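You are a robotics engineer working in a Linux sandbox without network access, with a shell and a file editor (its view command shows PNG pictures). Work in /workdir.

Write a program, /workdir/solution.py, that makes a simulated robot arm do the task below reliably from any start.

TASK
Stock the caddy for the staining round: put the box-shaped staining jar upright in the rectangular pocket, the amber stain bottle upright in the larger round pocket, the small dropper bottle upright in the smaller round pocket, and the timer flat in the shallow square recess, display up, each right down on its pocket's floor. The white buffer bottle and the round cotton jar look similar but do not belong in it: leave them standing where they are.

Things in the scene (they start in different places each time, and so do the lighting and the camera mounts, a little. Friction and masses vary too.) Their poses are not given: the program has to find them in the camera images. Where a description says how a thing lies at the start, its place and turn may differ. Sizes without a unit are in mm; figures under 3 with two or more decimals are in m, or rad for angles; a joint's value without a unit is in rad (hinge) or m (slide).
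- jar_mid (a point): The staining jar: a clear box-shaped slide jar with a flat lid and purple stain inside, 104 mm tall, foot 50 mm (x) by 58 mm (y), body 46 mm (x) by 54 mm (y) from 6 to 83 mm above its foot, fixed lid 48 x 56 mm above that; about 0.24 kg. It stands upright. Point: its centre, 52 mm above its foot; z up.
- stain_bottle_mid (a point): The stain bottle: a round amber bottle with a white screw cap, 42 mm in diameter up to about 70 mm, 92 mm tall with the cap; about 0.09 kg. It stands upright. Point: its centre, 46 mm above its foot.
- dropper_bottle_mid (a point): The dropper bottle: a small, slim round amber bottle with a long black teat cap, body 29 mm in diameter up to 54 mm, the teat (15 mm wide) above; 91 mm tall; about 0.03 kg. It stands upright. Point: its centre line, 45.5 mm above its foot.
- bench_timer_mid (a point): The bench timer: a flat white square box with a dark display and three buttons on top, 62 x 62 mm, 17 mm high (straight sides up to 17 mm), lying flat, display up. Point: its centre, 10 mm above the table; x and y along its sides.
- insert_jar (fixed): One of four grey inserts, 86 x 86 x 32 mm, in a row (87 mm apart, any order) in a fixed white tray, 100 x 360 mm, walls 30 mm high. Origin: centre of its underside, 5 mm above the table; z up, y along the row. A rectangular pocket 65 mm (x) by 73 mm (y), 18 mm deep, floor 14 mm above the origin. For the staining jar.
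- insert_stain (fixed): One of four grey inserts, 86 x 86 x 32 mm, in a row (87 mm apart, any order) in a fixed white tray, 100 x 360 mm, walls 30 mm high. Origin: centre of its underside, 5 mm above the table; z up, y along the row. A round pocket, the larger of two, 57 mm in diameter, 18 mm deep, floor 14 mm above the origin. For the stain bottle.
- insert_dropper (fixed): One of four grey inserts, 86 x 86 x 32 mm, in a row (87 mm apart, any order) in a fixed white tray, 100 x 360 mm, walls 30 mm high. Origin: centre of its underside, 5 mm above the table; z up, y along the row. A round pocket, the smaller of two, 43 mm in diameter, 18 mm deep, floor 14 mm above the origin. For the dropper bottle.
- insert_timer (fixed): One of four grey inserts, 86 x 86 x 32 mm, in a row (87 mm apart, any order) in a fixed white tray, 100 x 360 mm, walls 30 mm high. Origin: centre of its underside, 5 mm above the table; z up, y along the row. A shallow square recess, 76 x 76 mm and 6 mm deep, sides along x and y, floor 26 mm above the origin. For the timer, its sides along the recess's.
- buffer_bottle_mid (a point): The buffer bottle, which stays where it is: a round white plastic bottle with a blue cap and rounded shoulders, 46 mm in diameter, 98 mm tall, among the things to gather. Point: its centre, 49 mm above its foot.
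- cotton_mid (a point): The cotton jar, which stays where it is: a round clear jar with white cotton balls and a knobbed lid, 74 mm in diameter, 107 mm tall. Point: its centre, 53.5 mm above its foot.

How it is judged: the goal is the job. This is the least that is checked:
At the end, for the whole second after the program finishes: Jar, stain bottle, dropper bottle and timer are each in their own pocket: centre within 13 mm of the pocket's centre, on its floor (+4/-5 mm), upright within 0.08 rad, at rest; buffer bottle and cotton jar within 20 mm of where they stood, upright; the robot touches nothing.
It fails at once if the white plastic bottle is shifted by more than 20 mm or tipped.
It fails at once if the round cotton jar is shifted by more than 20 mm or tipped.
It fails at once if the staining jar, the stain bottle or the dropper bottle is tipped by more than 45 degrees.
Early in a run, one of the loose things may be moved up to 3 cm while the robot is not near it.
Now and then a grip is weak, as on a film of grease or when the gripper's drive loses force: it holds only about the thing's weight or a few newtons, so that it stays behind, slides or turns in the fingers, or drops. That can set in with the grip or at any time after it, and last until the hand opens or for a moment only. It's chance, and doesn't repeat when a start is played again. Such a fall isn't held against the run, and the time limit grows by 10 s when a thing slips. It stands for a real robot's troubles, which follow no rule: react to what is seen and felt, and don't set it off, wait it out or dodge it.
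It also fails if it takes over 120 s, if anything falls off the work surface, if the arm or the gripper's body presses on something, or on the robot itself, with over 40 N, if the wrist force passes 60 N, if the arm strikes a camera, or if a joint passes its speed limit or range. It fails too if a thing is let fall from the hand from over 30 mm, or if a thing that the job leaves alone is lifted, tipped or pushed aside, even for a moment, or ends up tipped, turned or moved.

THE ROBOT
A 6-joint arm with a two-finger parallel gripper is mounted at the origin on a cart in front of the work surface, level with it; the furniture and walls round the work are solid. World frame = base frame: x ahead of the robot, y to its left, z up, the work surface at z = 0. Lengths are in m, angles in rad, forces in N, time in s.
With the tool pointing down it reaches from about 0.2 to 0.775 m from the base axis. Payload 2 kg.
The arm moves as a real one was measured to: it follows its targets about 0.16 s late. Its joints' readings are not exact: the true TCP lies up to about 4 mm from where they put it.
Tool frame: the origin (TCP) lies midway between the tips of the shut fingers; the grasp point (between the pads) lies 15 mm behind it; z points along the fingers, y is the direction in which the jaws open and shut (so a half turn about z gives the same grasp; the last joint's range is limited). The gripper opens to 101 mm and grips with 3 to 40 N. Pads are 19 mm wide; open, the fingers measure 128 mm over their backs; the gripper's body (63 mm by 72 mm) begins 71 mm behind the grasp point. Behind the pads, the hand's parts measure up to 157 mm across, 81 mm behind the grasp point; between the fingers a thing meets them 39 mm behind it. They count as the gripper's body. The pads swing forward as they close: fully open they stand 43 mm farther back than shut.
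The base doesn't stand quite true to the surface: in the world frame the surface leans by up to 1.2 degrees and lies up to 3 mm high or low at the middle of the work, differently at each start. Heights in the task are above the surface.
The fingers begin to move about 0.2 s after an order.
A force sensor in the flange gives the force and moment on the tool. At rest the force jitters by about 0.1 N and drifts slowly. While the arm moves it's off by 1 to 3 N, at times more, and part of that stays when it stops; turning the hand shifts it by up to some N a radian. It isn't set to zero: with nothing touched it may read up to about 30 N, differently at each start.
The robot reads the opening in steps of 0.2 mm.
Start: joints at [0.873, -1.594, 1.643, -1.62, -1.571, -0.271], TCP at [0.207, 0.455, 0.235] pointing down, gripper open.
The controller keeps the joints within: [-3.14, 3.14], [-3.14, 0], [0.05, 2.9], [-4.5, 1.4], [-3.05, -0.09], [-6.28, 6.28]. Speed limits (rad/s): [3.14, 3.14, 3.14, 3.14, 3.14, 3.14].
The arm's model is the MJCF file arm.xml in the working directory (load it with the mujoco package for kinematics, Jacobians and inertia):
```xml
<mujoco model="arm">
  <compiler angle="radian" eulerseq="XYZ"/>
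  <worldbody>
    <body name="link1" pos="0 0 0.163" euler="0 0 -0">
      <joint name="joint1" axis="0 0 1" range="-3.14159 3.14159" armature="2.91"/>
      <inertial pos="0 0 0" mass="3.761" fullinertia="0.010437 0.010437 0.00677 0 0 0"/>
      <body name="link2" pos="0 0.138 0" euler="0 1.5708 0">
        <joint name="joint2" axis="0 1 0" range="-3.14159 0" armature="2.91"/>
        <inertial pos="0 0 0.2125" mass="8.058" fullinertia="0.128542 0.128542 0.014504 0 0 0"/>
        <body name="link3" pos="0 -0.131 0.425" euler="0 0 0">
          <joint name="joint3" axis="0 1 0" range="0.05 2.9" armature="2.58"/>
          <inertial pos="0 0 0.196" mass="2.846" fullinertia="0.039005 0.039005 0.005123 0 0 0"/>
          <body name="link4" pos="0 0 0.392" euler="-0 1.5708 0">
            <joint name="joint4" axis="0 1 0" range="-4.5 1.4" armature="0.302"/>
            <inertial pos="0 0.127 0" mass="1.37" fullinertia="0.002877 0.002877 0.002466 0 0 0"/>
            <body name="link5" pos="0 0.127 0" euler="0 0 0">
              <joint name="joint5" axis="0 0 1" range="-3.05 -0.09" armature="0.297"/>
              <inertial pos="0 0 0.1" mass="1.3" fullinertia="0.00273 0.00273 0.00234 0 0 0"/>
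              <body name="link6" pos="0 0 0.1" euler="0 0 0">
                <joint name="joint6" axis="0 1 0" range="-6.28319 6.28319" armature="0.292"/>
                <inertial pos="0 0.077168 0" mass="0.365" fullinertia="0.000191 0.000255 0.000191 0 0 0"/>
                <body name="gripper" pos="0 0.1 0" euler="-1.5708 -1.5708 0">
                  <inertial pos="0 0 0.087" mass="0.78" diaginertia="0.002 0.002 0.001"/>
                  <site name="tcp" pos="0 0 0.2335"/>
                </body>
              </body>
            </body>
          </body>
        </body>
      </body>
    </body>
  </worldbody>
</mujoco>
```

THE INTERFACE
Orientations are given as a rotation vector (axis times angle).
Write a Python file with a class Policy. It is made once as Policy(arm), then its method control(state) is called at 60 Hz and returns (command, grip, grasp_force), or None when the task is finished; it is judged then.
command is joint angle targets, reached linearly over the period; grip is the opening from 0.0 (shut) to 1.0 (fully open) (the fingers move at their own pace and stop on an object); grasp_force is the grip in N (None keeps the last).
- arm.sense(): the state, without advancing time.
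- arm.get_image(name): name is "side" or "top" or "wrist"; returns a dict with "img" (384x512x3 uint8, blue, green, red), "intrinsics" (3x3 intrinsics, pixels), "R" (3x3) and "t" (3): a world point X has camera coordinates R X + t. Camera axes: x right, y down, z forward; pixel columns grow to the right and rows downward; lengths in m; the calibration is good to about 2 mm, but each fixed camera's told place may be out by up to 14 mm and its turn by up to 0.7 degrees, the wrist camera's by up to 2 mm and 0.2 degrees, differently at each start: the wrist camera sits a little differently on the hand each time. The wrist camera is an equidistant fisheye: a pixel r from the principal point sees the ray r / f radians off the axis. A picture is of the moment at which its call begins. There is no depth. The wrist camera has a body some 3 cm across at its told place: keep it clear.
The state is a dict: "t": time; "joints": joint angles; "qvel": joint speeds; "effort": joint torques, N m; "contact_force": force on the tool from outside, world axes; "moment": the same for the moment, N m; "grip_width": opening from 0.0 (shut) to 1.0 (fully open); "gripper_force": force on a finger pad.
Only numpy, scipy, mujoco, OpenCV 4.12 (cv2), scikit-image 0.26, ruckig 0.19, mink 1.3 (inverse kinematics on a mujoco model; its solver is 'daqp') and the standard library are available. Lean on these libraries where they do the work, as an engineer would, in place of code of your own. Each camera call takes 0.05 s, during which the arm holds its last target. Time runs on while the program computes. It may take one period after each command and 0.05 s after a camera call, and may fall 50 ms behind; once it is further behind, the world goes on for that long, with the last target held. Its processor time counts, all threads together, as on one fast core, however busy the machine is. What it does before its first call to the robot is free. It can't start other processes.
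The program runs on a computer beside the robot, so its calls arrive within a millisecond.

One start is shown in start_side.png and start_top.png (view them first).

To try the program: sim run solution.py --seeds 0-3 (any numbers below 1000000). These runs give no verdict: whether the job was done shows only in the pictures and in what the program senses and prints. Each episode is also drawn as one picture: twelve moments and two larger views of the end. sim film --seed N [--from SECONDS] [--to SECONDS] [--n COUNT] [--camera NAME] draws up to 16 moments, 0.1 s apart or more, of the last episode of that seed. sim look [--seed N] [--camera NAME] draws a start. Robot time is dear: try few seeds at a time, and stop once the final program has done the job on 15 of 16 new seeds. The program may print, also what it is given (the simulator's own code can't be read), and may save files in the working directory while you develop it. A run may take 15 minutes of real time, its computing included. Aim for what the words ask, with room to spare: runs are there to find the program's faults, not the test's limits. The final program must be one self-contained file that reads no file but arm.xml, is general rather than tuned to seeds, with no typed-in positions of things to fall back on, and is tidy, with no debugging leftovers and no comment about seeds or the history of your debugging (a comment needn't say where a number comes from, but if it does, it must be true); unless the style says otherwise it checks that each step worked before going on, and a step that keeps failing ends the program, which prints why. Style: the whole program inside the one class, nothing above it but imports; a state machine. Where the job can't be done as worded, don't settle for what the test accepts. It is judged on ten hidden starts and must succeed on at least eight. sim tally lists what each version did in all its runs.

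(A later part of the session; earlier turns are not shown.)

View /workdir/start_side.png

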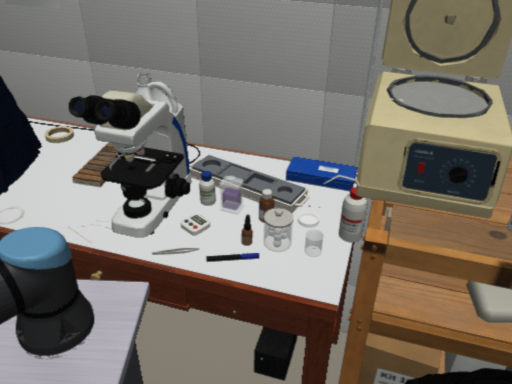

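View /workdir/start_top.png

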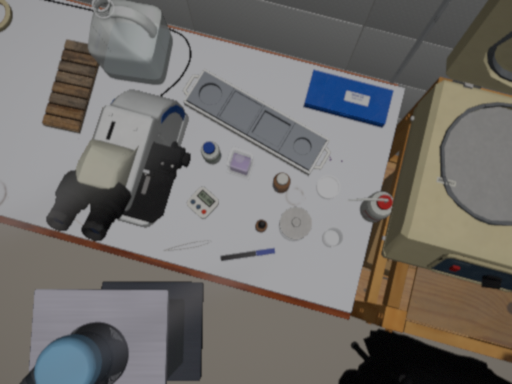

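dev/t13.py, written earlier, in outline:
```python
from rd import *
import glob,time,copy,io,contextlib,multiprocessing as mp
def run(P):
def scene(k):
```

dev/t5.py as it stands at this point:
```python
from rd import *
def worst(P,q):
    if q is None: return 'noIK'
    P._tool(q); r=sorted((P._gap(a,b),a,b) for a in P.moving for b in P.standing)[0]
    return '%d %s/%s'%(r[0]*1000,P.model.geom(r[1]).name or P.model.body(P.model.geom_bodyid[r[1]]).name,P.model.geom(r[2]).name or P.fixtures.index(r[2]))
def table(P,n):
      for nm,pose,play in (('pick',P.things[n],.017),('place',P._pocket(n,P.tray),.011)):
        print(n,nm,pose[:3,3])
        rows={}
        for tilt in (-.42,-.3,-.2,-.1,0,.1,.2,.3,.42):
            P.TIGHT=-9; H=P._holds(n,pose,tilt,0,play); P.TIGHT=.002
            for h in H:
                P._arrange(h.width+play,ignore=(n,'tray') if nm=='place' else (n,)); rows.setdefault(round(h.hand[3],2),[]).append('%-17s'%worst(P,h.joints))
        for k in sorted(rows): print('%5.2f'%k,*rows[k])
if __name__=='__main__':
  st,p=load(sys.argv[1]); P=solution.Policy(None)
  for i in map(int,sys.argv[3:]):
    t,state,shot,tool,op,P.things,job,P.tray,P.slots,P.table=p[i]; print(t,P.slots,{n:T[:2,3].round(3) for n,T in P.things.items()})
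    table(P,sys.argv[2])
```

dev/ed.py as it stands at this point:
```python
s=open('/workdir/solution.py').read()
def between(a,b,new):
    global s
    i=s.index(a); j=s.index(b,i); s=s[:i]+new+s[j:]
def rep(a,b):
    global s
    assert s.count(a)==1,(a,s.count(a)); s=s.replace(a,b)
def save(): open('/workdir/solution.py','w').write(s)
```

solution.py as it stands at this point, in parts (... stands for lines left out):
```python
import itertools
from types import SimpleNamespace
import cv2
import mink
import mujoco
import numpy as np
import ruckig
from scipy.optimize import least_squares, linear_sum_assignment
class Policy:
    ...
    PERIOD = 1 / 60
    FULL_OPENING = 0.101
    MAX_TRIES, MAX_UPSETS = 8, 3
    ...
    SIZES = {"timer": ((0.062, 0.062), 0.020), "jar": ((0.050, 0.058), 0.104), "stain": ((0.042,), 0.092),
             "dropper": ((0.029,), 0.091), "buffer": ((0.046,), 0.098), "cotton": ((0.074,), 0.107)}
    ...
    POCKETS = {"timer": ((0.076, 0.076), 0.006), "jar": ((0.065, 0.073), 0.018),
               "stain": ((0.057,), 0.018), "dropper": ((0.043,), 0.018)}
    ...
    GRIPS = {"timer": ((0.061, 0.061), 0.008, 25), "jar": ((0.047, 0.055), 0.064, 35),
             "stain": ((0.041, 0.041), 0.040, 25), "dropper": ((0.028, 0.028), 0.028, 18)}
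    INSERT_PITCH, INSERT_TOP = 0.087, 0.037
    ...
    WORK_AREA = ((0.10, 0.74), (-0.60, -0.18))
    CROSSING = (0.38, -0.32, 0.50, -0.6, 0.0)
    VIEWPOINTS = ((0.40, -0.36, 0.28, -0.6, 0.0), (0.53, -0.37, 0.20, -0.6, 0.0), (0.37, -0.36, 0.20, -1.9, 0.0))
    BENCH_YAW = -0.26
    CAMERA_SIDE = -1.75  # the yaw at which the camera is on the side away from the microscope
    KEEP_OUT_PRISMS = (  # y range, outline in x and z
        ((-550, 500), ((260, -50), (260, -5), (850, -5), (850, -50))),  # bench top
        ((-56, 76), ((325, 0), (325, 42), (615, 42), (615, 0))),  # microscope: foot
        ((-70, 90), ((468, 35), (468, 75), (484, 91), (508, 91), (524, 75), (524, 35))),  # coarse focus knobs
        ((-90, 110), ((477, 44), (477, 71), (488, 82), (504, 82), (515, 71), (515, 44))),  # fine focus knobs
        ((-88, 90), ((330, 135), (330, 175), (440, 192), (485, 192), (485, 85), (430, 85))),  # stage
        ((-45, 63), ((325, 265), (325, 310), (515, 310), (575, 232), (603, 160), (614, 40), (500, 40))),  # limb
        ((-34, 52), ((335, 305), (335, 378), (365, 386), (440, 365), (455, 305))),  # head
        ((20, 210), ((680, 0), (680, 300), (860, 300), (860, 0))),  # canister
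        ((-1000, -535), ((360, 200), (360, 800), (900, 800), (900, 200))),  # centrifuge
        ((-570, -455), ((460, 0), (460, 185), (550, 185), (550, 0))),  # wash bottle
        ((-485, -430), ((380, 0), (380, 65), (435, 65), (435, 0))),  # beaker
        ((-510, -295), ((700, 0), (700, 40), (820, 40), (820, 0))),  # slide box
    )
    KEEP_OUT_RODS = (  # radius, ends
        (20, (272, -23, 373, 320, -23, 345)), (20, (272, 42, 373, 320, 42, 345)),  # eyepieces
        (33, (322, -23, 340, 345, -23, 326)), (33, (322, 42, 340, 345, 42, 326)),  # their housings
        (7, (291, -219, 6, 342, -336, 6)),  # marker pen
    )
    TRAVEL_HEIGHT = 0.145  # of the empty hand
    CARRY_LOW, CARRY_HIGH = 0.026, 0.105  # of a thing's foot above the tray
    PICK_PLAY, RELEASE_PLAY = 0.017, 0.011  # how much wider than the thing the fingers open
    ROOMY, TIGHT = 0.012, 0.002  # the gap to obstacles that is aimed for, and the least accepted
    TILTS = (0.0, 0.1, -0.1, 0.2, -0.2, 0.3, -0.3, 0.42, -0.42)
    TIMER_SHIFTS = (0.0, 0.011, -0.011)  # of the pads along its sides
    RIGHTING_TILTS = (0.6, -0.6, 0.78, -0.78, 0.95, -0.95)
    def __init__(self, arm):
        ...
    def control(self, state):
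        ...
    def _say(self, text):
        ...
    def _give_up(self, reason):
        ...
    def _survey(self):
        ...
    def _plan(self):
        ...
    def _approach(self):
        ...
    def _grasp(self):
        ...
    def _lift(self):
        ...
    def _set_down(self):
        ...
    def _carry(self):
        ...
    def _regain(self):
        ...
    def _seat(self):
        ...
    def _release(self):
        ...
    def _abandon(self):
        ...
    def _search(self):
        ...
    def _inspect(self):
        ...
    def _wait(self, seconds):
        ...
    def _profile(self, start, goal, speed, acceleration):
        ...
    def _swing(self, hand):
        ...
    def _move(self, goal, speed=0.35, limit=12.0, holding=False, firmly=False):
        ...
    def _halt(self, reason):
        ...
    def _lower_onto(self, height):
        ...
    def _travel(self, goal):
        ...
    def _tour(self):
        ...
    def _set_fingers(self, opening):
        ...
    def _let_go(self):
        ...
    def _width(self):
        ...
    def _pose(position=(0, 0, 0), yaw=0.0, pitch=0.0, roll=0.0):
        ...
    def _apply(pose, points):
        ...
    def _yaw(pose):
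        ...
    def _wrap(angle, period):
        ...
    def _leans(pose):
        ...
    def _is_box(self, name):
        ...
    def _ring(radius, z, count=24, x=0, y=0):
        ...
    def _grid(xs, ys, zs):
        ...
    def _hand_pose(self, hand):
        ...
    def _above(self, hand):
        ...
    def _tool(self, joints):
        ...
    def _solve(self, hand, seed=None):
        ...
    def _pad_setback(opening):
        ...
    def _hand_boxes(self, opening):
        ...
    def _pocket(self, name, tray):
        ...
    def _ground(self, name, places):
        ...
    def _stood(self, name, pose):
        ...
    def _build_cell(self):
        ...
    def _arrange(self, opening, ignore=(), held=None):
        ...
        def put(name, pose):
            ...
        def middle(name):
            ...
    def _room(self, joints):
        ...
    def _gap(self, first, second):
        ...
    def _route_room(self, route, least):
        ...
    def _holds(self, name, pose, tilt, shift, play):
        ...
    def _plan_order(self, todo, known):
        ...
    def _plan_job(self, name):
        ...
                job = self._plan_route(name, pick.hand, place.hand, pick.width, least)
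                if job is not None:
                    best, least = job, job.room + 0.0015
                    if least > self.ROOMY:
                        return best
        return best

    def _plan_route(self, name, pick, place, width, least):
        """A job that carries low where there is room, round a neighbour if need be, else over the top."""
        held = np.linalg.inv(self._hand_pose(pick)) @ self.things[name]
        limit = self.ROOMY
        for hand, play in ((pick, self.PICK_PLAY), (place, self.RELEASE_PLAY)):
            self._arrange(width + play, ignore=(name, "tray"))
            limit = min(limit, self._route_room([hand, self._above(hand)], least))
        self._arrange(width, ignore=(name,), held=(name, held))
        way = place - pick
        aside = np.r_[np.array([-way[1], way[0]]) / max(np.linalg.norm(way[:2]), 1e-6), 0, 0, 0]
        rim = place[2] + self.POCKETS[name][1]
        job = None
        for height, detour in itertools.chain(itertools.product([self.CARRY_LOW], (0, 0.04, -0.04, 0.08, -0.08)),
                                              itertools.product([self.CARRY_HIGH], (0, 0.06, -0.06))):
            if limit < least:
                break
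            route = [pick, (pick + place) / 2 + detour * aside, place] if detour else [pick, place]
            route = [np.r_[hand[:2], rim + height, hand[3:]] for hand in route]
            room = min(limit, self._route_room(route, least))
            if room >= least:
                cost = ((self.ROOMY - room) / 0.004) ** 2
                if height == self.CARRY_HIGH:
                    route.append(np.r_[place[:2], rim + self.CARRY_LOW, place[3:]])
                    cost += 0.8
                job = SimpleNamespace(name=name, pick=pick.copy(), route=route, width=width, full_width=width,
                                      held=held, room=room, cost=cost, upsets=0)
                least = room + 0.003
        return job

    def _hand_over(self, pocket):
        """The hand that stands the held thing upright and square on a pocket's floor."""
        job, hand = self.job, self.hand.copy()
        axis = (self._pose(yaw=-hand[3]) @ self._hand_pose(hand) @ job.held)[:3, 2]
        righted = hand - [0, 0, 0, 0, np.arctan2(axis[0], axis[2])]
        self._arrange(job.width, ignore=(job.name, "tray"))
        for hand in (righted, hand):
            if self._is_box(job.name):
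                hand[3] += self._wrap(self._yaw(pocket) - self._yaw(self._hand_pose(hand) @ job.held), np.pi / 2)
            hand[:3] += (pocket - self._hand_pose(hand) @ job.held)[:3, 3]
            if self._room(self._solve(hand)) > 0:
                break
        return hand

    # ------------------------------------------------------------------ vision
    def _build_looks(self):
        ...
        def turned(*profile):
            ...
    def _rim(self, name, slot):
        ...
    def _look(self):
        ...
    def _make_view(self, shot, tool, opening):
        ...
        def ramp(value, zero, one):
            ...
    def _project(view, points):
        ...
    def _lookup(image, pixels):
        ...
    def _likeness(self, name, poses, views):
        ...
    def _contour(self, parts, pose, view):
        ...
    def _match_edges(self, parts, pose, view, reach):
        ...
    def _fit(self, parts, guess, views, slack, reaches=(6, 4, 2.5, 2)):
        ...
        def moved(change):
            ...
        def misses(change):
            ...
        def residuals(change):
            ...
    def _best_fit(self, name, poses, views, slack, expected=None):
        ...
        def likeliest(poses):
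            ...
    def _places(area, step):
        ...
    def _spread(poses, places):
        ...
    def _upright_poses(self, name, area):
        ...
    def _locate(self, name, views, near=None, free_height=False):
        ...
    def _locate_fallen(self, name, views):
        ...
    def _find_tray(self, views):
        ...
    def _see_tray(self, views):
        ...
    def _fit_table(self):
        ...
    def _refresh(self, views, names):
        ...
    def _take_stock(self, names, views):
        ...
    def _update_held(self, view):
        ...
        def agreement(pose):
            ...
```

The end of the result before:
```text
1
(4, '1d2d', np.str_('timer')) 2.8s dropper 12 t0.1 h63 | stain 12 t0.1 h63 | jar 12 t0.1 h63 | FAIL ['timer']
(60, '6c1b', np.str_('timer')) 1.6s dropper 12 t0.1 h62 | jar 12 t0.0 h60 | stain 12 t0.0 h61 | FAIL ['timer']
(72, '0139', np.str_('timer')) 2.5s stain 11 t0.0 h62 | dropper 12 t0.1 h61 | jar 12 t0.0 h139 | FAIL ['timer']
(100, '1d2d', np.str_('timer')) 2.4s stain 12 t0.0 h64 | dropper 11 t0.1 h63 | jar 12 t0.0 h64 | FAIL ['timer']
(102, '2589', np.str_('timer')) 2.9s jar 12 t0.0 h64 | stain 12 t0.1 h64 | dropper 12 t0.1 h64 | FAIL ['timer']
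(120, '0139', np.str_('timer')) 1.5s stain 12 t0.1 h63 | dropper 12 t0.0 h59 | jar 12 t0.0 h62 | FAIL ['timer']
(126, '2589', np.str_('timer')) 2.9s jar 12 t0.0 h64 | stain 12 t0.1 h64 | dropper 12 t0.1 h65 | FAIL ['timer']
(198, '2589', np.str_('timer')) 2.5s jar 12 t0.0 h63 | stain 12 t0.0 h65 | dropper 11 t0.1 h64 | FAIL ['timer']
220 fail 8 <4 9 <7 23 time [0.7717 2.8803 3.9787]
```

```bash
cd /workdir/dev; export OMP_NUM_THREADS=1; cat > t14.py <<'E'
from t13 import *
from t5 import worst
for k in map(int,sys.argv[1:]):
    P,tag,n=scene(k); B=np.linalg.inv(P._pose(yaw=P.BENCH_YAW)); run(P)
    print(k,tag,[(n,(1000*(B@P.things[n])[:2,3]).round()) for n in('timer','buffer')],P._yaw(B@P.things['timer']))
    rows={}
    for tilt in (-.7,-.55,-.42,-.2,0,.2,.42,.55,.7):
        best={}
        for sh in P.TIMER_SHIFTS:
            P.TIGHT=-9; H=P._holds('timer',P.things['timer'],tilt,sh,.017)
            for h in H:
                P._arrange(h.width+.017,ignore=('timer',)); w=worst(P,h.joints); y=round(h.hand[3],2)
                if w!='noIK' and (y not in best or int(w.split()[0])>int(best[y].split()[0])): best[y]=w
        for y in best: rows.setdefault(y,[]).append('%-17s'%best[y])
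    for k in sorted(rows): print('%5.2f'%k,*rows[k])
E
python t14.py 4 60 72 100 102 120 126 198
```

```text
4 1d2d [('timer', array([ 433., -122.])), ('buffer', array([ 546., -153.]))] -1.0642193008518563
-4.47 9 hand6/buffer    12 hand4/3        2 gripper/4       -19 gripper/4     -34 gripper/4     -54 link5/14      -70 gripper/4     -87 hand0/4       -92 hand0/4      
-2.90 -45 link6/5       -36 link5/5       -38 link5/6       -37 link5/14      -38 link5/14      -4 link5/14       9 hand0/4         16 hand0/4        19 hand4/0       
-1.32 -92 hand0/4       -87 hand0/4       -70 link6/5       -54 link5/14      -33 link5/14      6 hand3/3         11 hand3/buffer   12 hand1/3        9 hand3/buffer   
 0.25 19 hand1/0        16 hand0/4        9 hand0/4         -8 gripper/4      -38 link5/14      -37 link5/14      -38 link5/6       -36 link5/5       -45 link6/5      
60 6c1b [('timer', array([ 582., -109.])), ('buffer', array([ 414., -157.]))] -0.2188162871037981
-3.62 -60 link2/13      -35 link2/13      -3 hand6/5        -2 hand6/5        -13 link5/5       -36 link5/5       -51 link5/5       -49 link5/5       -47 hand0/4      
-2.05 -61 link3/5       -57 link4/5       -45 hand0/5       -27 link5/5       -8 link5/5        -6 hand1/tray     -7 hand1/tray     -7 hand1/tray     -8 hand1/tray    
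-0.48 -47 hand0/4       -49 link5/5       -51 link5/5       -36 link5/5       -13 link5/5       -2 hand3/5        -6 gripper/jar    -35 link2/13      -60 link2/13     
 1.09 -8 hand4/tray     -7 hand4/tray     -7 hand4/tray     -8 hand4/tray     -18 gripper/5     -27 link5/5       -45 hand0/5       -57 link4/5       -61 link3/5      
72 0139 [('timer', array([ 494., -143.])), ('buffer', array([ 574., -122.]))] 0.41288526463558967
-4.56 -2 hand6/buffer   0 hand6/buffer    -6 hand6/buffer   -13 gripper/4     -40 gripper/4     -54 gripper/4     -78 link5/5       -98 link5/5       -97 link6/5      
-2.99 -31 hand0/buffer  -24 hand6/3       -21 hand6/3       -9 hand6/3        0 link5/14        4 hand6/4         7 hand6/4         11 hand6/4        15 hand6/4       
-1.42 -97 link6/5       -98 link5/5       -78 link5/5       -42 link5/5       -8 hand3/buffer   -11 hand3/buffer  -6 hand3/buffer   0 hand3/buffer    -2 hand3/buffer  
 0.15 15 hand3/4        11 hand3/4        7 hand3/4         4 hand3/4         0 link5/14        -9 hand3/3        -21 hand3/3       -24 hand3/3       -31 hand0/buffer 
100 1d2d [('timer', array([ 442., -124.])), ('buffer', array([ 546., -153.]))] -0.9322282290394069
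-4.33 4 hand6/buffer    7 hand0/buffer    3 gripper/4       -19 gripper/4     -34 gripper/4     -52 gripper/4     -69 gripper/4     -82 hand0/4       -87 hand0/4      
-2.76 -56 hand0/5       -46 link6/5       -43 link5/6       -37 link5/6       -35 link5/14      -2 link5/14       14 hand0/4        20 hand4/0        19 hand4/0       
-1.19 -87 hand0/4       -82 hand0/4       -63 link5/5       -51 link5/14      -31 link5/14      0 hand3/3         7 hand0/buffer    7 hand0/buffer    4 hand3/buffer   
 0.38 19 hand1/0        20 hand1/0        12 gripper/4      -12 gripper/4     -35 link5/14      -37 link5/6       -43 link5/6       -46 link6/5       -56 hand0/5      
102 2589 [('timer', array([ 408., -110.])), ('buffer', array([ 540., -125.]))] -1.5334202447465952
-3.36 -18 hand6/4       -22 hand6/4       -21 hand6/4       -26 link5/6       -46 link5/14      -14 hand0/4       -14 hand0/4       -14 hand0/4      
-1.79 -110 hand0/4      -99 hand0/4       -96 link6/5       -61 link5/6       -44 link5/14      6 link5/14        20 hand1/0        19 hand1/0        18 hand1/0       
-0.22 -14 hand0/4       -14 hand0/4       -14 hand0/4       -46 link5/14      -26 link5/6       -21 hand3/4       -22 hand3/4       -18 hand3/4      
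 1.35 18 hand4/0        14 gripper/4      -5 gripper/4      -19 gripper/4     -44 link5/14      -61 link5/6       -96 link6/5       -99 hand0/4       -110 hand0/4     
120 0139 [('timer', array([ 490., -135.])), ('buffer', array([ 574., -122.]))] 0.3301717742292477
-4.64 4 hand5/buffer    0 hand6/buffer    -6 hand6/buffer   -22 gripper/4     -40 gripper/4     -49 gripper/4     -76 link5/5       -99 link6/5       -87 hand0/4      
-3.07 -33 hand6/3       -29 hand6/3       -25 hand6/3       -12 hand6/3       -9 link5/14       -3 link5/14       0 hand6/4         4 hand6/4         9 hand6/4        
-1.50 -87 hand0/4       -99 link6/5       -76 link5/5       -45 link5/14      -9 hand3/buffer   -9 hand3/buffer   -6 hand3/buffer   0 hand3/buffer    4 hand2/buffer   
 0.07 9 hand3/4         4 hand3/4         0 hand3/4         -3 link5/14       -9 link5/14       -12 hand3/3       -25 hand3/3       -29 hand3/3       -33 hand3/3      
126 2589 [('timer', array([ 445., -113.])), ('buffer', array([ 540., -125.]))] -1.737924735846907
-3.57 -26 hand6/3       -24 hand6/2       -20 hand6/4       -22 hand6/4       -44 link5/14      -32 link5/14      -28 hand0/4       -31 hand0/4      
-2.00 -93 hand0/5       -91 link6/5       -92 link6/5       -59 link5/14      -40 link5/14      5 hand3/buffer    14 hand3/buffer   16 gripper/cotton 16 gripper/cotton
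-0.43 -31 hand0/4       -28 hand0/4       -32 link5/14      -44 link5/14      -22 hand3/4       -20 hand3/4       -24 hand3/2       -26 hand3/3      
 1.14 19 hand4/0        17 gripper/4      -6 gripper/4      -24 gripper/4     -42 gripper/4     -66 gripper/5     -92 link6/5       -91 link6/5       -93 hand0/5      
198 2589 [('timer', array([ 438., -114.])), ('buffer', array([ 540., -125.]))] -1.3406491294532623
-4.74 4 hand6/buffer    3 hand6/buffer    -6 gripper/4      -22 gripper/4     -40 link5/14      -59 link5/6       -89 link6/5       -105 link6/5      -112 hand0/4     
-3.17 -26 hand0/3       -22 hand6/2       -24 hand6/4       -30 link5/6       -47 link5/14      -16 link5/14      -6 hand0/4        -3 hand0/4        1 hand0/4        
-1.60 -112 hand0/4      -105 link6/5      -89 link6/5       -59 link5/6       -40 link5/14      3 hand3/buffer    4 hand3/buffer    3 hand3/buffer    3 hand3/buffer   
-0.03 1 hand0/4         -3 hand0/4        -6 hand0/4        -16 link5/14      -47 link5/14      -30 link5/6       -24 hand3/4       -22 hand3/2       -26 hand0/3
```

```bash
cd /workdir/dev; export OMP_NUM_THREADS=1; cat > t15.py <<'E'
from t13 import *
from t5 import worst
for k in map(int,sys.argv[1:]):
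    P,tag,n=scene(k); run(P); print(k,P.slots['timer'])
    for tilt in (-.55,-.42,-.3,.3,.42,.55):
      for sh in P.TIMER_SHIFTS:
        H=P._holds('timer',P.things['timer'],tilt,sh,.017); Q=P._holds('timer',P._pocket('timer',P.tray),tilt,sh,.011)
        for h in H:
            P._arrange(h.width+.017,ignore=('timer','tray'))
            print('  ',tilt,sh,'%.2f'%h.hand[3],'%d'%(h.room*1000),[worst(P,P._solve(h.hand+[0,0,z,0,0])) for z in(.03,.06,.1,.14)],'places',[(round(q.hand[3],1).item(),int(q.room*1000)) for q in Q])
E
python t15.py 4 72 100 102 126 198
```

```text
4 3
   -0.55 0.0 0.25 9 ['-5 hand3/4', '-17 hand3/4', '-17 hand3/4', '-13 hand1/4'] places []
   -0.55 0.0 -4.47 6 ['3 hand4/3', '5 hand4/4', '5 hand4/4', '5 hand4/4'] places []
   -0.55 0.011 0.25 3 ['-12 hand3/4', '-22 hand3/4', '-22 hand3/4', '-19 hand1/4'] places []
   -0.55 0.011 -4.47 2 ['1 hand4/3', '-3 hand4/4', '-4 hand4/4', '-4 hand4/4'] places []
   -0.55 -0.011 0.25 12 ['0 hand3/4', '-11 hand3/4', '-11 hand3/4', '-8 hand1/4'] places []
   -0.55 -0.011 -4.47 5 ['5 hand6/buffer', '14 hand4/3', '14 hand4/4', '14 hand4/4'] places []
   -0.42 0.0 0.25 3 ['-12 hand3/4', '-21 hand3/4', '-21 hand3/4', '-14 hand1/4'] places [(1.0, 3)]
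   -0.42 -0.011 0.25 6 ['-5 hand3/4', '-15 hand3/4', '-15 hand3/4', '-9 hand1/4'] places []
   0.3 0.0 -1.32 2 ['1 hand1/3', '3 hand1/4', '2 hand1/4', '2 hand1/4'] places [(-2.2, 5)]
   0.3 0.011 -1.32 12 ['10 hand1/3', '11 hand1/3', '12 hand1/4', '12 hand1/4'] places [(-2.2, 5)]
   0.3 0.011 -2.90 4 ['-11 hand6/4', '-19 hand6/4', '-19 hand6/4', '-9 hand4/4'] places [(-2.2, 5)]
   0.42 0.0 -1.32 9 ['2 hand1/3', '4 hand1/4', '3 hand1/4', '3 hand1/4'] places [(-2.2, 3)]
   0.42 0.0 -2.90 3 ['-12 hand6/4', '-21 hand6/4', '-21 hand6/4', '-14 hand4/4'] places [(-2.2, 3)]
   0.42 0.011 -1.32 11 ['11 hand3/buffer', '12 hand1/3', '13 hand1/4', '13 hand1/4'] places []
   0.42 0.011 -2.90 9 ['-5 hand6/4', '-15 hand6/4', '-15 hand6/4', '-9 hand4/4'] places []
   0.55 0.0 -1.32 12 ['3 hand1/3', '5 hand1/4', '5 hand1/4', '5 hand1/4'] places []
   0.55 0.0 -2.90 9 ['-5 hand6/4', '-17 hand6/4', '-17 hand6/4', '-13 hand4/4'] places []
   0.55 0.011 -1.32 5 ['5 hand3/buffer', '14 hand1/3', '14 hand1/4', '14 hand1/4'] places []
   0.55 0.011 -2.90 12 ['0 hand6/4', '-11 hand6/4', '-11 hand6/4', '-8 hand4/4'] places []
   0.55 -0.011 -1.32 3 ['1 hand1/3', '-3 hand1/4', '-4 hand1/4', '-4 hand1/4'] places []
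   0.55 -0.011 -2.90 3 ['-12 hand6/4', '-22 hand6/4', '-22 hand6/4', '-19 hand4/4'] places []
72 2
   -0.55 0.0 0.15 8 ['0 hand3/4', '0 hand3/4', '1 hand3/4', '6 hand2/4'] places []
   -0.55 0.011 0.15 3 ['-3 hand3/4', '-3 hand3/4', '-2 hand3/4', '2 hand2/4'] places []
   -0.55 -0.011 0.15 11 ['4 hand3/4', '5 hand3/4', '5 hand3/4', '11 hand2/4'] places []
   -0.42 0.0 0.15 5 ['-2 hand3/4', '-2 hand3/4', '-1 hand3/4', '4 hand2/4'] places []
   -0.42 -0.011 0.15 7 ['1 hand3/4', '2 hand3/4', '2 hand3/4', '9 hand2/4'] places []
   -0.3 0.0 0.15 2 ['-5 hand3/4', '-5 hand3/4', '-4 hand3/4', '2 hand2/4'] places [(1.0, 7)]
   -0.3 -0.011 0.15 5 ['-1 hand3/4', '0 hand3/4', '0 hand3/4', '7 hand2/4'] places []
   0.3 0.0 -2.99 2 ['-5 hand6/4', '-5 hand6/4', '-4 hand6/4', '2 hand5/4'] places [(-2.2, 7)]
   0.3 0.011 -2.99 5 ['-1 hand6/4', '0 hand6/4', '0 hand6/4', '7 hand5/4'] places []
   0.42 0.0 -2.99 5 ['-2 hand6/4', '-2 hand6/4', '-1 hand6/4', '4 hand5/4'] places []
   0.42 0.011 -2.99 7 ['1 hand6/4', '2 hand6/4', '2 hand6/4', '9 hand5/4'] places []
   0.55 0.0 -2.99 8 ['0 hand6/4', '0 hand6/4', '1 hand6/4', '6 hand5/4'] places []
   0.55 0.011 -2.99 11 ['4 hand6/4', '5 hand6/4', '5 hand6/4', '11 hand5/4'] places []
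   0.55 -0.011 -2.99 3 ['-3 hand6/4', '-3 hand6/4', '-2 hand6/4', '2 hand5/4'] places []
100 1
   -0.55 0.0 0.38 10 ['-1 hand3/4', '-7 hand3/4', '-8 hand1/4', '-8 hand1/4'] places []
   -0.55 0.0 -4.33 7 ['0 hand4/3', '1 hand4/4', '1 hand4/4', '1 hand4/4'] places []
   -0.55 0.011 0.38 7 ['-8 hand3/4', '-14 hand3/4', '-15 hand1/4', '-15 hand1/4'] places []
   -0.55 -0.011 0.38 12 ['5 hand3/4', '-1 hand3/4', '-1 hand1/4', '-2 hand1/4'] places []
   -0.42 0.0 0.38 3 ['-8 hand3/4', '-12 hand3/4', '-12 hand3/4', '-9 hand1/4'] places []
   -0.42 -0.011 0.38 6 ['-1 hand3/4', '-6 hand3/4', '-6 hand3/4', '-2 hand1/4'] places []
   0.3 0.0 -2.76 2 ['-14 hand6/4', '-17 hand6/4', '-17 hand6/4', '-10 hand4/4'] places [(-2.2, 2)]
   0.3 0.011 -1.19 5 ['6 hand1/3', '6 hand1/3', '8 hand1/4', '8 hand1/4'] places []
   0.3 0.011 -2.76 8 ['-6 hand6/4', '-10 hand6/4', '-10 hand6/4', '-3 hand4/4'] places []
   0.42 0.0 -1.19 2 ['-1 hand1/3', '1 hand1/4', '0 hand1/4', '0 hand1/4'] places []
   0.42 0.0 -2.76 8 ['-8 hand6/4', '-12 hand6/4', '-12 hand6/4', '-9 hand4/4'] places []
   0.42 0.011 -1.19 7 ['7 hand1/3', '7 hand1/3', '9 hand1/4', '9 hand1/4'] places []
   0.42 0.011 -2.76 12 ['-1 hand6/4', '-6 hand6/4', '-6 hand6/4', '-2 hand4/4'] places []
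   0.55 0.0 -1.19 7 ['0 hand1/3', '1 hand1/4', '1 hand1/4', '1 hand1/4'] places []
   0.55 0.0 -2.76 12 ['-1 hand6/4', '-7 hand6/4', '-8 hand4/4', '-8 hand4/4'] places []
   0.55 0.011 -2.76 12 ['5 hand6/4', '-1 hand6/4', '-1 hand4/4', '-2 hand4/4'] places []
   0.55 -0.011 -2.76 7 ['-8 hand6/4', '-14 hand6/4', '-15 hand4/4', '-15 hand4/4'] places []
102 2
   -0.55 0.0 1.35 2 ['21 hand4/3', '15 hand4/4', '15 hand4/4', '15 hand4/4'] places []
   -0.55 -0.011 1.35 7 ['24 link2/jar', '24 link2/jar', '24 link2/jar', '24 link2/jar'] places []
   0.3 0.0 -1.79 11 ['11 hand0/4', '11 hand0/4', '11 hand0/4', '12 hand1/4'] places [(-2.2, 6)]
   0.3 0.011 -1.79 12 ['22 hand0/4', '22 hand0/4', '22 hand0/4', '23 hand1/4'] places []
   0.42 0.0 -1.79 12 ['20 hand1/3', '14 hand1/4', '13 hand1/4', '13 hand1/4'] places []
   0.42 0.011 -1.79 12 ['24 link2/jar', '24 link2/jar', '24 link2/jar', '24 link2/jar'] places []
   0.42 -0.011 -1.79 10 ['10 hand0/4', '3 hand1/4', '2 hand1/4', '2 hand1/4'] places [(-2.2, 4)]
   0.55 0.0 -1.79 12 ['21 hand1/3', '15 hand1/4', '15 hand1/4', '15 hand1/4'] places []
   0.55 0.011 -1.79 8 ['23 gripper/cotton', '24 link2/jar', '24 link2/jar', '24 link2/jar'] places []
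   0.55 -0.011 -1.79 12 ['16 hand1/3', '4 hand1/4', '4 hand1/4', '4 hand1/4'] places []
126 2
   -0.55 0.0 1.14 3 ['13 hand6/buffer', '17 hand1/4', '11 hand1/4', '11 hand1/4'] places []
   -0.55 -0.011 1.14 8 ['21 hand5/buffer', '21 hand4/buffer', '22 hand1/4', '22 hand1/4'] places []
   0.3 0.0 -2.00 4 ['7 hand3/buffer', '9 hand0/4', '8 hand4/4', '8 hand4/4'] places [(-2.2, 6)]
   0.3 0.011 -2.00 9 ['11 hand3/buffer', '20 hand2/buffer', '19 hand4/4', '19 hand4/4'] places [(-2.2, 6)]
   0.42 0.0 -2.00 7 ['9 hand3/buffer', '16 hand4/4', '10 hand4/4', '9 hand4/4'] places [(-2.2, 4)]
   0.42 0.011 -2.00 12 ['16 hand3/buffer', '21 hand1/buffer', '20 hand4/4', '20 hand4/4'] places []
   0.42 -0.011 -2.00 3 ['6 hand3/buffer', '6 hand4/4', '0 hand4/4', '-1 hand4/4'] places [(-2.2, 4)]
   0.55 0.0 -2.00 12 ['13 hand3/buffer', '17 hand4/4', '11 hand4/4', '11 hand4/4'] places []
   0.55 0.011 -2.00 8 ['21 hand2/buffer', '21 hand1/buffer', '22 hand4/4', '22 hand4/4'] places []
   0.55 -0.011 -2.00 6 ['8 hand3/buffer', '7 hand4/4', '0 hand4/4', '0 hand4/4'] places []
198 3
   -0.55 0.0 -4.74 3 ['3 hand6/buffer', '8 hand4/3', '10 hand4/4', '10 hand4/4'] places []
   -0.55 -0.011 -4.74 3 ['4 hand6/buffer', '13 hand5/buffer', '21 hand4/4', '21 hand4/4'] places []
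   0.3 0.0 -1.60 3 ['3 hand3/buffer', '5 hand1/3', '7 hand1/4', '7 hand1/4'] places [(-2.2, 8)]
   0.3 0.011 -1.60 3 ['3 hand3/buffer', '14 hand2/buffer', '18 hand1/4', '18 hand1/4'] places []
   0.42 0.0 -1.60 3 ['3 hand3/buffer', '6 hand1/3', '8 hand1/4', '8 hand1/4'] places []
   0.42 0.011 -1.60 3 ['3 hand3/buffer', '13 hand2/buffer', '19 hand1/4', '19 hand1/4'] places []
   0.42 -0.011 -1.60 4 ['-3 hand1/3', '0 hand1/4', '-2 hand1/4', '-2 hand1/4'] places [(-2.2, 4)]
   0.55 0.0 -1.60 3 ['3 hand3/buffer', '8 hand1/3', '10 hand1/4', '10 hand1/4'] places []
   0.55 0.011 -1.60 3 ['4 hand3/buffer', '13 hand2/buffer', '21 hand1/4', '21 hand1/4'] places []
   0.55 -0.011 -1.60 3 ['-2 hand1/3', '0 hand1/4', '0 hand1/4', '0 hand1/4'] places []
```

```bash
cd /workdir/dev; export OMP_NUM_THREADS=1; cat > e2.py <<'E'
from ed import *
between("        way = place - pick\n","            route = [np.r_[hand[:2], rim + height","""        way = place - pick
        aside = np.r_[np.array([-way[1], way[0]]) / max(np.linalg.norm(way[:2]), 1e-6), 0, 0, 0]
        outward = np.array([np.sin(self.BENCH_YAW), -np.cos(self.BENCH_YAW), 0, 0, 0])  # from the microscope
        detours = ([[]] + [[(pick + place) / 2 + step * aside] for step in (0.04, -0.04, 0.08, -0.08)]
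                   + [[pick + step * outward] for step in (0.05, 0.11)])
        rim = place[2] + self.POCKETS[name][1]
        job = None
        for height, detour in itertools.product((self.CARRY_LOW, self.CARRY_HIGH), detours):
            if limit < least:
                break
""")
rep("for hand in route]\n            room","for hand in [pick, *detour, place]]\n            room")
save()
E
python e2.py; python t13.py 220; python - <<'E'
from t13 import *
for k in range(len(S)):
    P=solution.Policy(None); P.sensed={'t':0}; tag,P.things,P.tray,P.slots,P.table=copy.deepcopy(S[k]); print(tag,'%.3f %.1fs %s'%run(P))
E
```

```text
(4, '1d2d', np.str_('timer')) 2.9s dropper 12 t0.1 h63 | stain 12 t0.1 h63 | jar 12 t0.1 h63 | FAIL ['timer']
(60, '6c1b', np.str_('timer')) 1.5s dropper 12 t0.1 h62 | jar 12 t0.0 h60 | stain 12 t0.0 h61 | FAIL ['timer']
(72, '0139', np.str_('timer')) 2.5s stain 11 t0.0 h62 | dropper 12 t0.1 h61 | jar 12 t0.0 h139 | FAIL ['timer']
(100, '1d2d', np.str_('timer')) 2.4s stain 12 t0.0 h64 | dropper 11 t0.1 h63 | jar 12 t0.0 h64 | FAIL ['timer']
(102, '2589', np.str_('timer')) 3.0s jar 12 t0.0 h64 | stain 12 t0.1 h64 | dropper 12 t0.1 h64 | FAIL ['timer']
(120, '0139', np.str_('timer')) 1.5s stain 12 t0.1 h63 | dropper 12 t0.0 h59 | jar 12 t0.0 h62 | FAIL ['timer']
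(126, '2589', np.str_('timer')) 3.0s jar 12 t0.0 h64 | stain 12 t0.1 h64 | dropper 12 t0.1 h65 | FAIL ['timer']
(198, '2589', np.str_('timer')) 2.5s jar 12 t0.0 h63 | stain 12 t0.0 h65 | dropper 11 t0.1 h64 | FAIL ['timer']
220 fail 8 <4 9 <7 22 time [0.7868 2.9093 4.09  ]
0139 0.011 1.5s stain 12 t0.0 h60 | dropper 12 t0.1 h60 | jar 12 t0.0 h61 | timer 11 t0.3 h64
0971 0.012 0.5s timer 12 t0.0 h142 | jar 12 t0.0 h63 | dropper 12 t0.1 h64 | stain 12 t0.2 h64
1154 0.008 0.8s timer 8 t0.1 h62 | stain 12 t0.1 h62 | dropper 11 t0.1 h61 | jar 12 t0.0 h61
1364 0.012 2.3s timer 12 t-0.2 h145 | jar 12 t0.0 h66 | stain 12 t0.2 h67 | dropper 12 t0.0 h149
1d2d 0.009 4.0s stain 12 t0.0 h64 | jar 12 t0.0 h143 | timer 9 t0.2 h63 | dropper 11 t0.1 h63
22d8 0.011 0.6s jar 12 t0.2 h62 | timer 11 t0.0 h59 | stain 12 t0.0 h59 | dropper 11 t0.2 h61
2589 0.008 0.7s jar 12 t0.1 h63 | timer 8 t0.2 h63 | stain 11 t0.0 h66 | dropper 12 t0.0 h65
3358 0.012 2.8s dropper 12 t0.0 h61 | stain 12 t0.0 h139 | timer 12 t0.1 h140 | jar 12 t0.0 h62
376d 0.011 2.0s jar 12 t0.0 h141 | timer 12 t0.2 h143 | dropper 11 t0.0 h63 | stain 12 t0.1 h63
4c90 0.012 1.0s jar 12 t0.0 h61 | timer 12 t-0.2 h61 | dropper 12 t0.1 h141 | stain 12 t0.1 h62
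6245 0.012 0.5s timer 12 t0.2 h65 | jar 12 t0.0 h65 | dropper 12 t0.2 h68 | stain 12 t0.0 h146
6558 0.012 0.5s timer 12 t0.0 h140 | dropper 12 t0.1 h62 | stain 12 t0.1 h62 | jar 12 t0.1 h63
6c1b 0.011 0.2s timer 12 t0.2 h64 | stain 12 t0.0 h60 | dropper 12 t0.0 h62 | jar 11 t0.0 h61
7310 0.011 0.4s timer 11 t0.0 h148 | jar 11 t0.0 h66 | stain 12 t0.1 h66 | dropper 12 t0.1 h69
7c87 0.012 0.6s timer 12 t0.0 h140 | dropper 12 t0.2 h62 | stain 12 t0.1 h62 | jar 12 t0.1 h63
7e8b 0.011 0.5s timer 11 t-0.1 h64 | jar 12 t0.0 h66 | stain 12 t0.1 h64 | dropper 12 t0.2 h62
93fe 0.012 0.7s timer 12 t0.1 h63 | jar 12 t0.1 h63 | stain 12 t0.0 h60 | dropper 12 t0.2 h62
b21f 0.011 0.5s timer 11 t-0.1 h64 | jar 12 t0.0 h66 | stain 12 t0.1 h64 | dropper 12 t0.2 h62
b869 0.010 0.4s timer 12 t0.1 h64 | dropper 12 t0.0 h65 | stain 12 t0.0 h66 | jar 10 t0.2 h63
c91e 0.009 0.9s timer 9 t0.1 h65 | dropper 12 t0.1 h66 | stain 12 t0.2 h67 | jar 12 t0.0 h66
d50b 0.012 0.7s timer 12 t0.0 h66 | dropper 12 t0.2 h64 | stain 12 t0.2 h63 | jar 12 t0.1 h66
dacc 0.008 2.2s stain 11 t0.1 h64 | jar 12 t0.0 h62 | timer 8 t0.1 h63 | dropper 12 t0.1 h62
ec18 0.011 1.1s dropper 12 t0.1 h142 | stain 12 t0.0 h63 | timer 11 t0.1 h63 | jar 12 t0.1 h63
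efa0 0.010 0.7s timer 11 t0.2 h64 | stain 10 t0.1 h66 | dropper 12 t0.1 h64 | jar 12 t0.1 h66
```

```bash
cd /workdir/dev; export OMP_NUM_THREADS=1; cat > t15.py <<'E'
from t13 import *
from t5 import worst
for k in map(int,sys.argv[1:]):
    P,tag,n=scene(k); run(P); print(k,P.slots['timer'])
    for tilt in (.3,.42):
      for sh in P.TIMER_SHIFTS:
        H=P._holds('timer',P.things['timer'],tilt,sh,.017); Q=P._holds('timer',P._pocket('timer',P.tray),tilt,sh,.011)
        for h in H:
          for q in Q:
            P._arrange(h.width+.011,ignore=('timer','tray'))
            print('  ',tilt,sh,'%.2f'%h.hand[3],'%d'%(h.room*1000),[worst(P,P._solve(q.hand+[0,0,z,0,0])) for z in(0,.03,.06,.11)])
            held=np.linalg.inv(P._hand_pose(h.hand))@P.things['timer'];P._arrange(h.width,ignore=('timer',),held=('timer',held))
            print('        ',[worst(P,P._solve(np.r_[x[:2],q.hand[2]+.032,x[3:]])) for x in np.linspace(h.hand,q.hand,6)])
E
python t15.py 4 102 126 198
```

```text
4 3
   0.3 0.0 -1.32 2 ['11 link2/13', '19 link2/13', '24 link2/jar', '24 link2/jar']
         ['1 held timer/4', '-11 held timer/3', '-13 held timer/buffer', '-4 held timer/buffer', '23 held timer/5', '20 link2/13']
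   0.3 0.011 -1.32 12 ['7 hand0/dropper', '19 link2/13', '24 link2/jar', '24 link2/jar']
         ['1 held timer/4', '-12 held timer/3', '-12 held timer/buffer', '-5 hand4/buffer', '20 hand3/dropper', '19 link2/13']
   0.3 0.011 -2.90 4 ['7 hand0/dropper', '19 link2/13', '24 link2/jar', '24 link2/jar']
         ['-13 hand6/4', '-15 held timer/3', '-26 hand1/buffer', '8 held timer/buffer', '6 hand3/dropper', '19 link2/13']
   0.42 0.0 -1.32 9 ['7 link2/13', '15 link2/13', '21 link2/13', '24 link2/jar']
         ['1 held timer/4', '-11 held timer/3', '-13 held timer/buffer', '-4 held timer/buffer', '20 hand0/dropper', '15 link2/13']
   0.42 0.0 -2.90 3 ['7 link2/13', '15 link2/13', '21 link2/13', '24 link2/jar']
         ['-15 hand6/4', '-15 held timer/3', '-20 held timer/buffer', '7 held timer/buffer', '10 hand3/dropper', '15 link2/13']
102 2
   0.3 0.0 -1.79 11 ['11 hand0/stain', '19 link2/13', '24 link2/jar', '24 link2/jar']
         ['0 held timer/4', '0 held timer/3', '-24 held timer/buffer', '-31 held timer/buffer', '8 hand4/buffer', '19 link2/13']
   0.42 -0.011 -1.79 10 ['9 link2/13', '15 link2/13', '21 link2/13', '24 link2/jar']
         ['0 held timer/4', '0 held timer/3', '-24 held timer/buffer', '-31 held timer/buffer', '6 hand5/buffer', '16 link2/13']
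126 2
   0.3 0.0 -2.00 4 ['12 link2/13', '19 link2/13', '24 link2/jar', '24 link2/jar']
         ['-3 held timer/3', '-15 hand1/buffer', '-34 held timer/buffer', '-20 hand4/buffer', '12 hand5/buffer', '19 link2/13']
   0.3 0.011 -2.00 9 ['7 hand0/dropper', '18 link2/13', '24 link2/jar', '24 link2/jar']
         ['-3 held timer/3', '-9 hand1/buffer', '-34 held timer/buffer', '-15 held timer/buffer', '15 hand5/buffer', '19 link2/13']
   0.42 0.0 -2.00 7 ['7 hand0/dropper', '15 link2/13', '20 link2/13', '24 link2/jar']
         ['-3 held timer/3', '-15 hand1/buffer', '-34 held timer/buffer', '-20 hand4/buffer', '13 hand5/buffer', '15 link2/13']
   0.42 -0.011 -2.00 3 ['9 link2/13', '15 link2/13', '21 link2/13', '24 link2/jar']
         ['-3 held timer/3', '-15 hand1/buffer', '-34 held timer/buffer', '-26 hand4/buffer', '10 hand5/buffer', '16 link2/13']
198 3
   0.3 0.0 -1.60 3 ['11 hand0/stain', '24 link2/jar', '24 link2/jar', '24 link2/jar']
         ['0 held timer/4', '-15 held timer/3', '-32 held timer/buffer', '-8 held timer/buffer', '10 held timer/5', '24 link2/jar']
   0.42 -0.011 -1.60 4 ['8 gripper/jar', '21 link2/13', '24 link2/jar', '24 link2/jar']
         ['-1 hand1/4', '-15 held timer/3', '-33 held timer/buffer', '-8 held timer/buffer', '10 held timer/5', '22 link2/13']
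```

```bash
cd /workdir/dev; export OMP_NUM_THREADS=1; cat > e3.py <<'E'
from ed import *
between("    def _plan_route(self","    def _hand_over(",'''    def _plan_route(self, name, pick, place, width, least):
        """A job for this pick and place by the first roomy route, or None if none has the least room."""
        held = np.linalg.inv(self._hand_pose(pick)) @ self.things[name]
        limit = self.ROOMY
        for hand, play in ((pick, self.PICK_PLAY), (place, self.RELEASE_PLAY)):
            self._arrange(width + play, ignore=(name, "tray"))
            limit = min(limit, self._route_room([hand, self._above(hand)], least))
        self._arrange(width, ignore=(name,), held=(name, held))
        job = None
        for route, cost in self._routes(pick, place, place[2] + self.POCKETS[name][1]):
            if limit < least:
                break
            room = min(limit, self._route_room(route, least))
            if room >= least:
                job = SimpleNamespace(name=name, pick=pick.copy(), route=route, width=width, full_width=width,
                                      held=held, room=room, cost=cost + ((self.ROOMY - room) / 0.004) ** 2, upsets=0)
                least = room + 0.003
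        return job

    def _routes(self, pick, place, rim):
        """Ways to carry a thing, with their costs: low before high, straight before round a neighbour.

        rim: the TCP's height with the thing's foot level with the top of the tray."""
        def at(height, *hands):
            return [np.r_[hand[:2], height, hand[3:]] for hand in hands]

        way = place - pick
        aside = np.r_[np.array([-way[1], way[0]]) / max(np.linalg.norm(way[:2]), 1e-6), 0, 0, 0]
        outward = np.array([np.sin(self.BENCH_YAW), -np.cos(self.BENCH_YAW), 0, 0, 0])
        low, high = rim + self.CARRY_LOW, rim + self.CARRY_HIGH
        for level, descent, cost in ((low, [], 0.0), (high, at(low, place), 0.8)):
            yield at(level, pick, place) + descent, cost
            for step in (0.04, -0.04, 0.08, -0.08):
                yield at(level, pick, (pick + place) / 2 + step * aside, place) + descent, cost
            for step in (0.05, 0.11):  # out from under the microscope's stage first
                clear = pick + step * outward
                yield at(pick[2] + 0.02, pick, clear) + at(level, clear, place) + descent, cost

''')
save()
E
python e3.py; python t13.py 220
```

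```text
(60, '6c1b', np.str_('timer')) 1.6s dropper 12 t0.1 h62 | jar 12 t0.0 h60 | stain 12 t0.0 h61 | FAIL ['timer']
(72, '0139', np.str_('timer')) 2.5s stain 11 t0.0 h62 | dropper 12 t0.1 h61 | jar 12 t0.0 h139 | FAIL ['timer']
(100, '1d2d', np.str_('timer')) 2.6s stain 12 t0.0 h64 | dropper 11 t0.1 h63 | jar 12 t0.0 h64 | FAIL ['timer']
(120, '0139', np.str_('timer')) 1.5s stain 12 t0.1 h63 | dropper 12 t0.0 h59 | jar 12 t0.0 h62 | FAIL ['timer']
220 fail 4 <4 6 <7 21 time [0.7986 2.9081 4.3172]
```

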